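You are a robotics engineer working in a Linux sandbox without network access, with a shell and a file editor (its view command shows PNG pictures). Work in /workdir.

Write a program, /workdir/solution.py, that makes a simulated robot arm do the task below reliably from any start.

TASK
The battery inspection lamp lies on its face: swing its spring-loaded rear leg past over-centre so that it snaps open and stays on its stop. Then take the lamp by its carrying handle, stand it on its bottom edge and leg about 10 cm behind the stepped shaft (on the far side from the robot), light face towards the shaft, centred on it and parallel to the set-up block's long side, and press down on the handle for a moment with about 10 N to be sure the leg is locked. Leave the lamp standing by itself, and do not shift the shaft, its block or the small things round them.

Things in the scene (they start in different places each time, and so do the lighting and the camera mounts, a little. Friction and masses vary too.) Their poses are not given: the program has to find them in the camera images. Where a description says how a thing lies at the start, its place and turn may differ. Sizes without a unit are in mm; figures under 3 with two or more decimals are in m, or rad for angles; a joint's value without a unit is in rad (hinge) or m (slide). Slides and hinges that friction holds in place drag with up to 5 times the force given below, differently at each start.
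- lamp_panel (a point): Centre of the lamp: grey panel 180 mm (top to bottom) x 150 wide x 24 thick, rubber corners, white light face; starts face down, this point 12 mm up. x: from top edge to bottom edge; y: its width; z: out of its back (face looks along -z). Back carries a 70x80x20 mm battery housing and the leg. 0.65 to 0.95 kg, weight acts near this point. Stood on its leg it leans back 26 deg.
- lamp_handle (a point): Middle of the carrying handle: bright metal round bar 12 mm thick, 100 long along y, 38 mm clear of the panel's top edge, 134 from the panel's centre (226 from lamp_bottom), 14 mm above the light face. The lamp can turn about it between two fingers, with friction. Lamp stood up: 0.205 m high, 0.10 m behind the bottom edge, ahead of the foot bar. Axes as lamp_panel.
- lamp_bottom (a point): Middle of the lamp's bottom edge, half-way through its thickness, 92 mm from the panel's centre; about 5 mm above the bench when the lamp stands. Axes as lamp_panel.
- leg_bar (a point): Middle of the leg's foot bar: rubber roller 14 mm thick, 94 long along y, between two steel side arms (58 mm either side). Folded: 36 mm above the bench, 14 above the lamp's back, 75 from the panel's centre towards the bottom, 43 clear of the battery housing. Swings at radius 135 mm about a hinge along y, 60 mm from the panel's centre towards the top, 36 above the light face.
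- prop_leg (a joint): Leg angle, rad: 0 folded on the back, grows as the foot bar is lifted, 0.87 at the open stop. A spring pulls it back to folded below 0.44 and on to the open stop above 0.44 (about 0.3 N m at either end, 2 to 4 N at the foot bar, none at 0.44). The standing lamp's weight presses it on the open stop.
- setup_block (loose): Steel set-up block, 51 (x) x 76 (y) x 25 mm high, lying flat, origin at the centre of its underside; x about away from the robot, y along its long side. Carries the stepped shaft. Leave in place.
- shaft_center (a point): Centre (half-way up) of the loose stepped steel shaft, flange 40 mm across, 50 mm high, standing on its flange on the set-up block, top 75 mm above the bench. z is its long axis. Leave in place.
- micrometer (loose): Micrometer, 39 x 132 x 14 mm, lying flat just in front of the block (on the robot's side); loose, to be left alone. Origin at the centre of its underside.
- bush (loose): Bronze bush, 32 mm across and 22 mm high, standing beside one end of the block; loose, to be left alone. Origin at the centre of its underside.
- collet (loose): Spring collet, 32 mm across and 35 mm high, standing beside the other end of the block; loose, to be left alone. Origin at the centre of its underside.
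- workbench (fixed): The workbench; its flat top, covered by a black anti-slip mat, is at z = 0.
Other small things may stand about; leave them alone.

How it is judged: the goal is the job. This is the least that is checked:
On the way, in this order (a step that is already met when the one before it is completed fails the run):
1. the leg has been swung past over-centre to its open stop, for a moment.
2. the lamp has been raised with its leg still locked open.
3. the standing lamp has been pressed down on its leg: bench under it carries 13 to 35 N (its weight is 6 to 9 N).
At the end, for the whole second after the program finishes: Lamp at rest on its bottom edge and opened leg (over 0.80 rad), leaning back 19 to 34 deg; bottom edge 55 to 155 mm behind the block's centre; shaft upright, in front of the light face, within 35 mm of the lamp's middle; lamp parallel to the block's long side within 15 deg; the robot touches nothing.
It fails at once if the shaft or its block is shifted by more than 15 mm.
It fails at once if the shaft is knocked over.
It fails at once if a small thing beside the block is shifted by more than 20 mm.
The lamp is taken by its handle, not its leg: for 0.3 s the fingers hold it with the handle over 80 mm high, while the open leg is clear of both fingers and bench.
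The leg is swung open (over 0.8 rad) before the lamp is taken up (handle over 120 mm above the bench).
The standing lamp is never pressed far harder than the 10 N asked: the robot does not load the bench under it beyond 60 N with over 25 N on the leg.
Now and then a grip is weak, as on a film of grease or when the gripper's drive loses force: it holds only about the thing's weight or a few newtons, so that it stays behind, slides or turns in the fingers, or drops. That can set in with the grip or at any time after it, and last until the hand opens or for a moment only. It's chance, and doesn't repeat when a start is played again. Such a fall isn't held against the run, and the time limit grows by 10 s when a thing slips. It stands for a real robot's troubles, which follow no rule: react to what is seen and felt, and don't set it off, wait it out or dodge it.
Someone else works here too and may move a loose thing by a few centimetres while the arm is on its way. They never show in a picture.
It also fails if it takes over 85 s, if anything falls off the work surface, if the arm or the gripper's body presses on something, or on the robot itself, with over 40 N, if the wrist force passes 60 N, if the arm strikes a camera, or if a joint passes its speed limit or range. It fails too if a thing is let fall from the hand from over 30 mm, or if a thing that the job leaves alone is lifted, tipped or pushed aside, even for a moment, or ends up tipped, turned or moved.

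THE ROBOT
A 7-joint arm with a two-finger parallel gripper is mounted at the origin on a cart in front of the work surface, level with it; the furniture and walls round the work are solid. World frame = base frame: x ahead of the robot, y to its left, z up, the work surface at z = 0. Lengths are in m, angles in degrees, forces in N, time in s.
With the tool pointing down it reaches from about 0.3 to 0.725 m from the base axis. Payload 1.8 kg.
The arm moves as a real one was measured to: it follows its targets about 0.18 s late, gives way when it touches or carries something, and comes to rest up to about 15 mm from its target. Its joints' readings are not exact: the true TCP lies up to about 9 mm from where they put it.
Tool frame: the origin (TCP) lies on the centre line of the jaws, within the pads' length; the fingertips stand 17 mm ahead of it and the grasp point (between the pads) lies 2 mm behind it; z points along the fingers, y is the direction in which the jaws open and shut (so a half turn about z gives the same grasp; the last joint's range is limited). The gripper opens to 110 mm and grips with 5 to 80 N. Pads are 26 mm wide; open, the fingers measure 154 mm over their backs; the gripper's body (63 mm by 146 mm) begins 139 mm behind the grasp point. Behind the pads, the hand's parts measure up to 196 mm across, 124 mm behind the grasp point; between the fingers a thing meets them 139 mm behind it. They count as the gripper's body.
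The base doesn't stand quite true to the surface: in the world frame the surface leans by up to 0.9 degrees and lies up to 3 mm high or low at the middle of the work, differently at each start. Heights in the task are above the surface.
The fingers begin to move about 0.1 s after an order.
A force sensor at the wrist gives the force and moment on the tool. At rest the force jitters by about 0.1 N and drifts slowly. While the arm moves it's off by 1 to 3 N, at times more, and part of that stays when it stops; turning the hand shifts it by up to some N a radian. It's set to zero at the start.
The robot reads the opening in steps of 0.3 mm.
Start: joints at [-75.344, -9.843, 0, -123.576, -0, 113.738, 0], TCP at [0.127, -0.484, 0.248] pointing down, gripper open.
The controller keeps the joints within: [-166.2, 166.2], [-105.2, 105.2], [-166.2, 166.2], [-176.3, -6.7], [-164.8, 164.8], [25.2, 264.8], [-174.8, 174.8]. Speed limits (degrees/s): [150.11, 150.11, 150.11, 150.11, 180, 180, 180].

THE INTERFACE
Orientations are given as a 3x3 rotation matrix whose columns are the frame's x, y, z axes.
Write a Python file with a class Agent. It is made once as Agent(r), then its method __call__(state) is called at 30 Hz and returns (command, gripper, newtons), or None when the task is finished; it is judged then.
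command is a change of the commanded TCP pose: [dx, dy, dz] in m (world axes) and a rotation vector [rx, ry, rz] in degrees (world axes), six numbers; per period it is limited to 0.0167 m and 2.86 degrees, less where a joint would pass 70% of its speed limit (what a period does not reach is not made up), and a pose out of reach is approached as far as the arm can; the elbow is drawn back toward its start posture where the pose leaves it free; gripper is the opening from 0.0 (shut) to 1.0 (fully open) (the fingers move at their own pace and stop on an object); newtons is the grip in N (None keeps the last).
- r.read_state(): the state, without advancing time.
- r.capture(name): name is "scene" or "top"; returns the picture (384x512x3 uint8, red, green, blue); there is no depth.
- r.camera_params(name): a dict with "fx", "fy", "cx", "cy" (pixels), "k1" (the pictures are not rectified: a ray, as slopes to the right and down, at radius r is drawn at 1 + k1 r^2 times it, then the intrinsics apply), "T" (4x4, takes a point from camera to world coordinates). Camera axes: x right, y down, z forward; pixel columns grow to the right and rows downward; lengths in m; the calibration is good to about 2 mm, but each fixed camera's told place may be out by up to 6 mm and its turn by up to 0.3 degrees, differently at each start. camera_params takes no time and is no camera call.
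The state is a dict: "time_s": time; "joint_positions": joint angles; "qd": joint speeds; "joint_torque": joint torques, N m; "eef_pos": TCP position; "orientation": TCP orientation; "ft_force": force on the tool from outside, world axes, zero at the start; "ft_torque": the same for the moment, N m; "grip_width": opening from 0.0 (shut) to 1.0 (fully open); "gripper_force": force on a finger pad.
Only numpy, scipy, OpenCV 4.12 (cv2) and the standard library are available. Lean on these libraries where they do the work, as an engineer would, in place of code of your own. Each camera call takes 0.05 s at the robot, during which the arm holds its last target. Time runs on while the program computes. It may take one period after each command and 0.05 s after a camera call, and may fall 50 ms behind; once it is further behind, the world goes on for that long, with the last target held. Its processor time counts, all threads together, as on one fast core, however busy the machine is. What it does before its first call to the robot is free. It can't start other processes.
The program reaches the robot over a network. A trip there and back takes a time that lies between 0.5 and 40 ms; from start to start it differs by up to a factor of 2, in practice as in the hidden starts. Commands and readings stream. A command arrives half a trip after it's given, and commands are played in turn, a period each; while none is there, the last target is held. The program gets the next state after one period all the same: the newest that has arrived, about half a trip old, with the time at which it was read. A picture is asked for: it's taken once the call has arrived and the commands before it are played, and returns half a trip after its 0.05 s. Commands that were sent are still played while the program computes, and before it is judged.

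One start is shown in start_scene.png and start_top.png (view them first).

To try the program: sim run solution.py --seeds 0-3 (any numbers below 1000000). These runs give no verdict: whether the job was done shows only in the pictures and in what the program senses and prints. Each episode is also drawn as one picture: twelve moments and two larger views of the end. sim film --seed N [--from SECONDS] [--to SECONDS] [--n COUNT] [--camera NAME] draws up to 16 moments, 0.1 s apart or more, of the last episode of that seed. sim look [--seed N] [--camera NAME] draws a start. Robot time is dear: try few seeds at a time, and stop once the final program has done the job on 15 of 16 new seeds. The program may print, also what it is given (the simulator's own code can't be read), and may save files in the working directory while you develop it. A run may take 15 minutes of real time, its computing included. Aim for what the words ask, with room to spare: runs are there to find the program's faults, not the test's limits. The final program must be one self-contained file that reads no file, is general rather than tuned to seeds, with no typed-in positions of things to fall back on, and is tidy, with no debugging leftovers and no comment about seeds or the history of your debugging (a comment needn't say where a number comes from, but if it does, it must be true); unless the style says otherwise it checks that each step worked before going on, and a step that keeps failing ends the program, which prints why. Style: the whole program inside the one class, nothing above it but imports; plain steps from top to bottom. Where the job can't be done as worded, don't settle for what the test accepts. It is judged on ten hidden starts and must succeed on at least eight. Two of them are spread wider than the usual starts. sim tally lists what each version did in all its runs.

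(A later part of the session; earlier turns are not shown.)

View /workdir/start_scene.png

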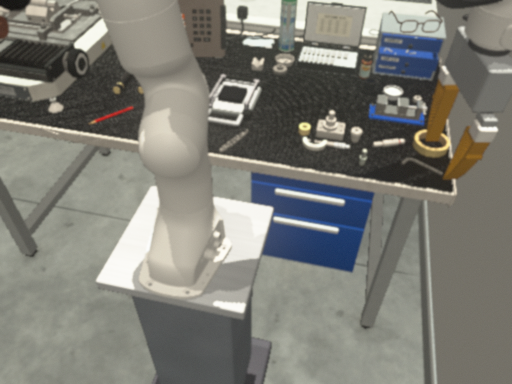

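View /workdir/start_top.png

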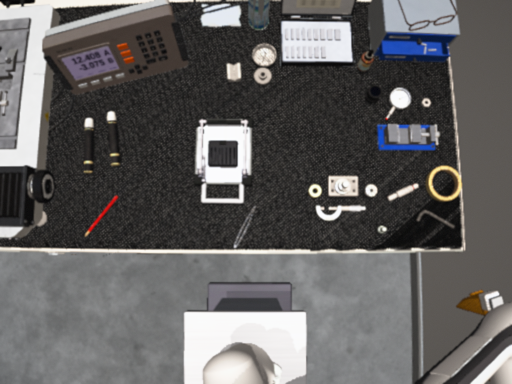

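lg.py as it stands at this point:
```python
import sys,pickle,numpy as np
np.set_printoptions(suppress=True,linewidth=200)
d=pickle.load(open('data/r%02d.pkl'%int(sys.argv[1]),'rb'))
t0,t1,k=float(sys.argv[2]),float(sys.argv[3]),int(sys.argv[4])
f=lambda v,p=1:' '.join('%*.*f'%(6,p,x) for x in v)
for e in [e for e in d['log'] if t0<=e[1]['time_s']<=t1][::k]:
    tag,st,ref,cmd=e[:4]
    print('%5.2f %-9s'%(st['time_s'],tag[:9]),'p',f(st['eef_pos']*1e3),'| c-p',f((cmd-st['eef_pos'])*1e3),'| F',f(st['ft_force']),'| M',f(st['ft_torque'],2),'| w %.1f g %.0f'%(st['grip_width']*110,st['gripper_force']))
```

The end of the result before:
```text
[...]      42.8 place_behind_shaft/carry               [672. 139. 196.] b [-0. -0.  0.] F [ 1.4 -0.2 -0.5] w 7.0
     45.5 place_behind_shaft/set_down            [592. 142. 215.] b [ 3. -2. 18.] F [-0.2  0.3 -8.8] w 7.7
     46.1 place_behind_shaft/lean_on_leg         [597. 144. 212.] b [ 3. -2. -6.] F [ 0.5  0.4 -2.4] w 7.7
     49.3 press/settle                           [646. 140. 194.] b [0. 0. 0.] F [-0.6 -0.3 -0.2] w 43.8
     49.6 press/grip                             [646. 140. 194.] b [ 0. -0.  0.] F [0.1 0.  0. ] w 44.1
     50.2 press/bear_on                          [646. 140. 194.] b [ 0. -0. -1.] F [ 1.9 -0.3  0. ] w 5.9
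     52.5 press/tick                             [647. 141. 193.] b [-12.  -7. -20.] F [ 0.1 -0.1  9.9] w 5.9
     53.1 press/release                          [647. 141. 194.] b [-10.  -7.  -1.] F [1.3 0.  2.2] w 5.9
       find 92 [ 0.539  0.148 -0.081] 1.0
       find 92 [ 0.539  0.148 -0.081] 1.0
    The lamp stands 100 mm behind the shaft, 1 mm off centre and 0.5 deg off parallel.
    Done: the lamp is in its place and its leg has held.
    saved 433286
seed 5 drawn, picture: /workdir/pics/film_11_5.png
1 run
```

```bash
cd /workdir; python3 lg.py 433286 17 31 8 | cut -c1-170; python3 lg.py 433286 45 50 6; python3 lg.py 341091 30 33 4
```

View /workdir/pics/film_11_5.png

```text
17.02 take_lyin p  423.6 -200.9   14.7 | c-p   -2.5   -1.9    0.0 | F    1.1   -0.1    1.5 | M  -0.07  -0.18  -0.01 | w 8.3 g 40
17.28 stand_up/ p  423.6 -200.9   14.7 | c-p   -3.1   -1.7    2.4 | F    1.2   -0.2    1.9 | M  -0.04  -0.16   0.00 | w 8.3 g 40
17.55 stand_up/ p  423.6 -200.9   14.9 | c-p   -4.4   -1.1   17.0 | F    1.9   -0.5   -2.3 | M  -0.16  -0.37  -0.02 | w 8.3 g 40
17.82 stand_up/ p  424.0 -201.1   21.5 | c-p   -7.8   -0.1   40.3 | F    3.1   -0.6   -5.7 | M  -0.21  -0.73   0.01 | w 8.3 g 40
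18.08 stand_up/ p  418.9 -199.6   49.9 | c-p   -8.8   -0.1   50.1 | F    3.9   -0.1   -5.9 | M  -0.12  -0.19  -0.05 | w 8.3 g 40
18.35 stand_up/ p  409.2 -197.3   87.4 | c-p   -7.1   -0.3   50.2 | F    2.3    0.3   -5.9 | M  -0.10  -0.14  -0.03 | w 8.3 g 40
18.62 stand_up/ p  399.4 -194.8  124.2 | c-p   -8.0   -0.3   44.8 | F    2.2   -0.1   -5.5 | M  -0.10  -0.06  -0.02 | w 8.3 g 40
18.88 stand_up/ p  388.1 -191.7  153.9 | c-p   -8.8   -0.7   37.4 | F    1.7   -0.2   -6.1 | M  -0.10  -0.08  -0.01 | w 8.3 g 40
19.15 stand_up/ p  376.8 -188.4  175.4 | c-p   -7.6   -1.9   28.7 | F    1.8   -0.3   -7.3 | M  -0.09  -0.03  -0.02 | w 8.3 g 40
19.42 stand_up/ p  368.9 -186.3  188.4 | c-p   -3.9   -3.6   18.7 | F    1.9   -0.8   -6.4 | M  -0.12  -0.01  -0.03 | w 8.3 g 40
19.68 stand_up/ p  366.5 -186.0  191.7 | c-p    1.6   -4.8   12.7 | F    2.2   -0.1   -6.7 | M  -0.08  -0.08   0.00 | w 8.3 g 40
19.95 stand_up/ p  367.9 -186.7  193.1 | c-p   11.7   -6.7   15.8 | F    2.1   -0.1   -3.7 | M   0.10  -0.36  -0.04 | w 5.9 g 40
20.22 stand_up/ p  375.4 -188.6  198.7 | c-p   25.6   -9.0   18.0 | F    2.5   -0.3   -5.8 | M  -0.12  -0.52  -0.04 | w 5.9 g 40
20.48 stand_up/ p  393.0 -193.7  209.4 | c-p   37.8   -9.9   12.6 | F    1.0    1.3   -2.3 | M   0.15   0.14  -0.04 | w 5.9 g 40
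20.75 stand_up/ p  418.2 -200.4  219.9 | c-p   48.8  -10.3    7.6 | F   -0.6    0.3   -0.9 | M   0.44   0.72  -0.06 | w 5.9 g 40
21.02 stand_up/ p  452.6 -209.1  228.7 | c-p   52.9   -9.5    2.0 | F   -1.2    0.5    3.3 | M   0.33   0.92  -0.08 | w 5.9 g 40
21.28 stand_up/ p  490.6 -218.6  231.6 | c-p   50.7   -7.6   -1.5 | F    0.4    0.1    1.7 | M   0.08   0.87  -0.09 | w 5.9 g 40
21.55 stand_up/ p  526.1 -227.6  230.4 | c-p   45.2   -5.5   -5.4 | F   -1.3   -0.5    2.2 | M   0.08   0.95  -0.09 | w 5.9 g 40
21.82 stand_up/ p  556.7 -235.2  225.1 | c-p   37.1   -3.2   -7.2 | F    1.5   -0.1    2.0 | M  -0.00   0.71  -0.09 | w 5.9 g 40
22.08 stand_up/ p  580.4 -241.0  217.8 | c-p   26.6   -0.9   -7.2 | F    1.1   -0.0    1.1 | M   0.02   0.56  -0.09 | w 5.9 g 40
22.35 stand_up/ p  595.2 -244.6  211.5 | c-p   15.4    1.2   -4.6 | F    1.4   -0.0    2.4 | M  -0.01   0.34  -0.09 | w 5.9 g 40
22.62 stand_up/ p  599.7 -245.7  209.5 | c-p   11.3    1.9   -4.2 | F   -0.7    0.3    2.8 | M   0.19   0.80  -0.05 | w 5.9 g 40
22.88 stand_up/ p  599.7 -245.7  209.5 | c-p   11.0    2.1   -5.3 | F   -0.6    0.4    2.9 | M   0.17   0.82  -0.05 | w 5.9 g 40
23.15 stand_up/ p  600.2 -245.2  205.9 | c-p   10.5    1.6   -1.8 | F   -0.0    0.1   -0.3 | M   0.07   0.37  -0.00 | w 42.8 g 0
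23.42 stand_up/ p  600.6 -244.9  203.7 | c-p   -0.1   -0.0    0.6 | F    0.5    0.3    0.3 | M   0.10   0.33   0.01 | w 44.1 g 0
23.68 place_beh p  599.9 -246.6  203.7 | c-p    0.7    1.8    1.0 | F    0.1   -0.3   -0.2 | M   0.07   0.37   0.00 | w 44.1 g 0
24.12 place_beh p  599.9 -246.7  203.7 | c-p    1.0    2.7    1.4 | F    0.4   -0.2   -0.1 | M   0.06   0.37  -0.00 | w 44.1 g 0
24.38 place_beh p  599.9 -246.7  203.7 | c-p    1.0    2.7    1.4 | F    0.1   -0.3   -0.2 | M   0.07   0.38  -0.02 | w 15.2 g 0
24.65 place_beh p  600.3 -246.8  203.9 | c-p    0.6    2.8    1.2 | F    1.2   -0.4   -1.4 | M  -0.02   0.18  -0.03 | w 7.0 g 30
24.92 place_beh p  600.3 -246.8  203.9 | c-p    0.6    2.8   17.2 | F    1.0   -0.3   -1.3 | M  -0.01   0.19  -0.04 | w 7.7 g 22
25.18 place_beh p  598.0 -246.1  205.7 | c-p    3.0    2.1   29.5 | F    0.6   -0.6   -6.1 | M   0.11   0.84  -0.05 | w 7.7 g 22
25.45 place_beh p  592.2 -243.8  211.6 | c-p    8.7   -0.2   28.7 | F   -0.1    0.4   -8.0 | M   0.23   0.88   0.01 | w 7.7 g 22
25.72 place_beh p  593.0 -244.1  216.8 | c-p    8.0    0.0   26.8 | F    0.8    0.2   -8.0 | M   0.18   0.69  -0.00 | w 7.7 g 22
25.98 place_beh p  593.4 -244.2  218.6 | c-p    7.6    1.0   26.9 | F    0.5    0.0   -8.6 | M   0.17   0.68   0.01 | w 7.7 g 22
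26.25 place_beh p  593.7 -243.6  219.7 | c-p    8.1    9.9   27.2 | F    0.1   -0.2   -8.7 | M   0.11   0.67  -0.01 | w 7.7 g 22
26.52 place_beh p  596.2 -234.9  221.6 | c-p    7.1   21.0   25.9 | F    0.3    0.0   -9.1 | M   0.06   0.69  -0.00 | w 7.7 g 22
26.78 place_beh p  602.7 -214.1  224.9 | c-p    2.9   29.3   21.8 | F   -0.6   -0.5   -9.0 | M   0.03   0.70  -0.00 | w 7.7 g 22
27.05 place_beh p  608.4 -181.6  225.5 | c-p    0.2   33.5   19.5 | F    1.7   -1.1   -9.5 | M  -0.03   0.62  -0.02 | w 7.7 g 22
27.32 place_beh p  610.1 -140.4  223.5 | c-p    1.8   34.4   20.3 | F    0.2    0.9   -8.4 | M  -0.07   0.65  -0.02 | w 7.7 g 22
27.58 place_beh p  611.8  -95.3  222.6 | c-p    3.7   34.4   20.7 | F    0.0   -0.8   -7.9 | M  -0.06   0.61  -0.01 | w 7.7 g 22
27.85 place_beh p  613.9  -49.6  222.4 | c-p    5.2   34.4   20.6 | F    0.1   -0.6   -9.6 | M  -0.11   0.60  -0.01 | w 7.7 g 22
28.12 place_beh p  615.8   -4.5  222.4 | c-p    6.8   32.7   20.4 | F    0.2    0.3   -8.2 | M  -0.10   0.55  -0.01 | w 7.7 g 22
28.38 place_beh p  614.7   37.6  222.6 | c-p   10.9   29.6   19.9 | F    1.1   -1.1   -8.8 | M  -0.07   0.55  -0.00 | w 7.7 g 22
28.65 place_beh p  611.9   73.0  223.0 | c-p   16.3   26.3   19.1 | F   -0.8   -0.6   -8.3 | M  -0.22   0.57  -0.02 | w 7.7 g 22
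28.92 place_beh p  612.3  101.5  224.3 | c-p   17.8   21.3   17.1 | F   -0.0   -1.2   -7.4 | M  -0.31   0.65   0.00 | w 7.7 g 22
29.18 place_beh p  616.1  122.6  224.8 | c-p   15.0   13.7   15.4 | F   -0.7   -1.6   -6.4 | M  -0.47   0.51  -0.02 | w 7.7 g 22
29.45 place_beh p  619.6  132.1  226.7 | c-p   13.2    7.8   11.6 | F    0.3   -2.1   -4.9 | M  -0.80   0.47  -0.03 | w 7.7 g 22
29.72 place_beh p  622.2  133.2  226.3 | c-p   15.5    9.3    9.7 | F   -0.1   -2.5   -4.5 | M  -0.91   0.47  -0.05 | w 7.7 g 22
29.98 step_asid p  627.2  134.3  225.2 | c-p   -1.9   -0.6    0.4 | F    2.3   -1.9   -2.1 | M  -0.89   0.07  -0.02 | w 7.7 g 22
30.25 step_asid p  629.9  132.8  225.6 | c-p   -4.5    1.0    0.0 | F    2.0   -0.2   -0.2 | M  -0.06  -0.17  -0.00 | w 54.9 g 1
30.52 step_asid p  630.6  133.4  226.2 | c-p  -11.5    1.0   28.8 | F    0.8   -0.2   -0.0 | M  -0.13   0.15  -0.03 | w 55.9 g 0
30.78 step_asid p  623.6  133.1  250.7 | c-p  -12.7    3.3   33.7 | F    0.5   -0.0   -0.6 | M  -0.00   0.44   0.00 | w 55.9 g 0
45.01 place_beh p  597.3  143.8  219.4 | c-p   -2.2   -3.9   16.0 | F   -1.4    0.0   -9.0 | M   0.10   0.96   0.00 | w 7.7 g 22
45.21 place_beh p  590.6  142.2  216.1 | c-p    6.4   -2.9   18.0 | F   -1.0   -0.1   -8.5 | M  -0.01   0.67  -0.01 | w 7.7 g 22
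45.41 place_beh p  591.2  142.2  214.3 | c-p    8.4   -3.3   19.7 | F    0.8    0.1   -8.9 | M   0.06   0.46   0.01 | w 7.7 g 22
45.61 place_beh p  591.9  142.5  214.6 | c-p    8.5   -3.7   14.1 | F   -0.2    0.1   -8.6 | M   0.05   0.62   0.00 | w 7.7 g 22
45.81 place_beh p  592.0  142.6  213.5 | c-p    8.4   -3.8    7.2 | F    0.1    0.4   -6.5 | M   0.24   0.40   0.03 | w 7.7 g 22
46.01 place_beh p  595.0  143.7  212.4 | c-p    5.4   -5.0    0.3 | F    0.9    1.4   -4.7 | M   0.34   0.27   0.05 | w 7.7 g 22
46.21 place_beh p  598.2  144.1  211.5 | c-p    6.1   -5.7   -4.6 | F    1.4    0.1   -1.3 | M   0.01   0.02   0.00 | w 5.9 g 40
46.41 place_beh p  602.1  143.8  210.5 | c-p   10.2   -6.1   -6.9 | F    1.4    0.7    1.2 | M   0.08  -0.15   0.02 | w 5.9 g 40
46.61 place_beh p  607.4  143.3  209.2 | c-p   12.9   -6.3   -6.9 | F    1.8    0.9    1.7 | M   0.24  -0.26   0.08 | w 5.9 g 40
46.81 place_beh p  613.0  142.8  207.9 | c-p   15.2   -6.6   -6.8 | F    1.7    0.8    2.0 | M   0.24  -0.17   0.09 | w 5.9 g 40
47.01 place_beh p  620.6  142.2  205.7 | c-p   15.6   -6.6   -6.5 | F    1.4    0.4    0.9 | M   0.25  -0.15   0.11 | w 5.9 g 40
47.21 place_beh p  628.7  141.5  203.1 | c-p   13.2   -5.8   -6.5 | F    1.1    0.9    0.3 | M   0.26  -0.07   0.13 | w 5.9 g 40
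47.41 place_beh p  635.7  141.0  200.5 | c-p   10.1   -4.2   -7.0 | F    2.1    0.9    1.3 | M   0.10  -0.20   0.10 | w 5.9 g 40
47.61 place_beh p  640.5  140.8  198.6 | c-p    9.8   -3.7   -7.2 | F    1.5    0.2    2.0 | M  -0.03  -0.20   0.09 | w 5.9 g 40
47.81 place_beh p  644.8  140.5  196.7 | c-p    9.6   -4.0   -7.8 | F    2.2   -0.5    1.8 | M  -0.06  -0.24   0.08 | w 5.9 g 40
48.01 place_beh p  646.5  140.5  196.3 | c-p    7.4   -3.7   -7.1 | F   -2.8    0.4    4.3 | M   0.03   0.96   0.10 | w 5.9 g 40
48.21 place_beh p  646.5  140.5  196.3 | c-p    5.1   -3.6   -6.7 | F   -2.7    0.3    4.5 | M   0.02   0.94   0.10 | w 5.9 g 40
48.41 place_beh p  646.4  140.5  196.3 | c-p    2.9   -3.6   -6.2 | F   -2.5    0.1    4.6 | M   0.02   0.93   0.11 | w 5.9 g 40
48.61 place_beh p  646.4  140.5  196.3 | c-p    0.7   -3.7   -5.7 | F   -2.5    0.4    5.0 | M   0.02   0.91   0.10 | w 5.9 g 40
48.81 place_beh p  646.4  140.5  196.2 | c-p   -1.4   -3.8   -5.0 | F   -2.6   -0.0    4.9 | M   0.02   0.88   0.10 | w 5.9 g 40
49.01 place_beh p  646.4  140.5  196.2 | c-p   -1.7   -3.9   -4.9 | F   -2.5   -0.0    4.5 | M   0.03   0.85   0.09 | w 6.7 g 26
49.21 place_beh p  646.0  140.4  194.5 | c-p   -1.4   -3.8   -3.2 | F    0.2    0.1   -0.1 | M  -0.00   0.43   0.01 | w 42.8 g 0
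49.41 press/set p  645.9  140.3  193.7 | c-p    0.0    0.0    0.1 | F   -0.2   -0.2    0.3 | M  -0.02   0.43   0.00 | w 44.1 g 0
49.61 press/set p  645.8  140.4  193.7 | c-p    0.1   -0.1    0.1 | F    0.1   -0.5    0.1 | M  -0.03   0.44  -0.00 | w 44.1 g 0
49.81 press/gri p  645.8  140.5  193.7 | c-p    0.1   -0.1    0.1 | F   -0.3   -0.6    0.3 | M  -0.04   0.43  -0.00 | w 37.1 g 0
30.00 place_beh p  602.8 -213.8  228.8 | c-p   21.7   -3.9   20.3 | F   -0.8   -0.7   -8.6 | M   0.21   0.48   0.02 | w 7.0 g 79
30.13 place_beh p  606.7 -213.3  228.5 | c-p   19.3   -5.0   20.6 | F   -0.3   -0.4   -8.7 | M   0.22   0.45   0.02 | w 7.0 g 79
30.27 place_beh p  609.7 -214.1  228.2 | c-p   16.5   -4.4   16.9 | F   -0.6   -0.4   -8.7 | M   0.18   0.47   0.01 | w 7.0 g 79
30.40 place_beh p  611.2 -215.1  227.5 | c-p   15.0   -3.4   12.3 | F    0.0   -0.7   -8.5 | M   0.13   0.39   0.01 | w 7.0 g 79
30.53 place_beh p  611.0 -215.4  224.5 | c-p   15.3   -3.1   10.0 | F   -0.9   -0.0   -9.0 | M   0.17   0.54   0.01 | w 7.0 g 79
30.67 place_beh p  611.7 -215.8  220.2 | c-p   14.5   -2.7    9.0 | F   -1.0   -0.4   -8.3 | M   0.17   0.49   0.02 | w 7.0 g 79
30.80 place_beh p  613.4 -216.3  215.3 | c-p   12.8   -2.2    8.6 | F   -0.5   -0.7   -8.6 | M   0.17   0.46   0.02 | w 7.0 g 79
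30.93 place_beh p  616.2 -216.5  211.6 | c-p   10.0   -2.0    6.9 | F   -0.1   -0.5   -5.8 | M   0.26   0.33   0.03 | w 7.0 g 79
31.07 place_beh p  618.3 -216.7  210.7 | c-p    7.9   -1.8    2.5 | F   -0.0   -0.1   -5.2 | M   0.24   0.37   0.02 | w 7.0 g 79
31.20 place_beh p  620.2 -217.1  209.8 | c-p    6.0   -1.4   -1.7 | F    0.5   -0.2   -3.4 | M   0.32   0.25   0.03 | w 7.0 g 79
31.33 place_beh p  622.7 -217.5  208.6 | c-p    4.2   -1.2   -4.8 | F    1.2   -0.6   -1.4 | M   0.30   0.08   0.04 | w 7.0 g 79
31.47 place_beh p  625.3 -217.9  207.5 | c-p    4.4   -0.7   -7.2 | F    1.1   -0.0   -0.5 | M   0.28  -0.06   0.05 | w 8.3 g 40
31.60 place_beh p  627.8 -218.2  206.3 | c-p    4.5   -0.7   -8.9 | F    1.4   -0.7    0.7 | M   0.20  -0.17   0.03 | w 8.3 g 40
31.73 place_beh p  629.3 -218.2  205.7 | c-p    4.6   -0.7   -9.1 | F   -1.9    0.1    5.3 | M   0.26   0.55   0.05 | w 8.3 g 40
31.87 place_beh p  629.2 -218.2  205.6 | c-p    4.7   -0.4   -8.7 | F   -2.0    0.3    5.4 | M   0.26   0.62   0.03 | w 8.3 g 40
32.00 place_beh p  629.3 -218.1  205.6 | c-p    4.6   -0.4   -8.5 | F   -2.3   -0.0    6.0 | M   0.24   0.63   0.05 | w 8.3 g 40
32.13 place_beh p  629.2 -218.1  205.0 | c-p    4.7   -0.4   -7.9 | F   -0.5   -0.7    0.8 | M   0.02   0.33   0.01 | w 22.4 g 0
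32.27 place_beh p  628.5 -218.0  201.2 | c-p    5.4   -0.6   -4.1 | F   -0.1   -0.6    0.3 | M   0.06   0.41   0.01 | w 42.5 g 0
32.40 press/set p  628.4 -217.9  198.5 | c-p    0.0    0.0    0.0 | F   -0.6   -0.7   -0.1 | M   0.05   0.39   0.02 | w 43.8 g 0
32.53 press/set p  628.5 -217.8  197.9 | c-p   -0.1   -0.1    0.6 | F   -0.8   -0.5    0.4 | M   0.07   0.37   0.02 | w 44.1 g 0
32.67 press/set p  628.3 -218.4  197.9 | c-p    0.1    0.6    0.8 | F   -0.8   -0.6    0.2 | M   0.06   0.40   0.02 | w 44.1 g 0
32.80 press/gri p  628.1 -218.9  197.9 | c-p    0.3    1.1    0.8 | F   -0.8   -0.6    0.7 | M   0.04   0.39   0.01 | w 44.1 g 0
32.93 press/gri p  628.2 -218.8  197.9 | c-p    0.3    1.0    0.8 | F   -1.0   -0.6    0.1 | M   0.05   0.40   0.02 | w 18.0 g 0
```

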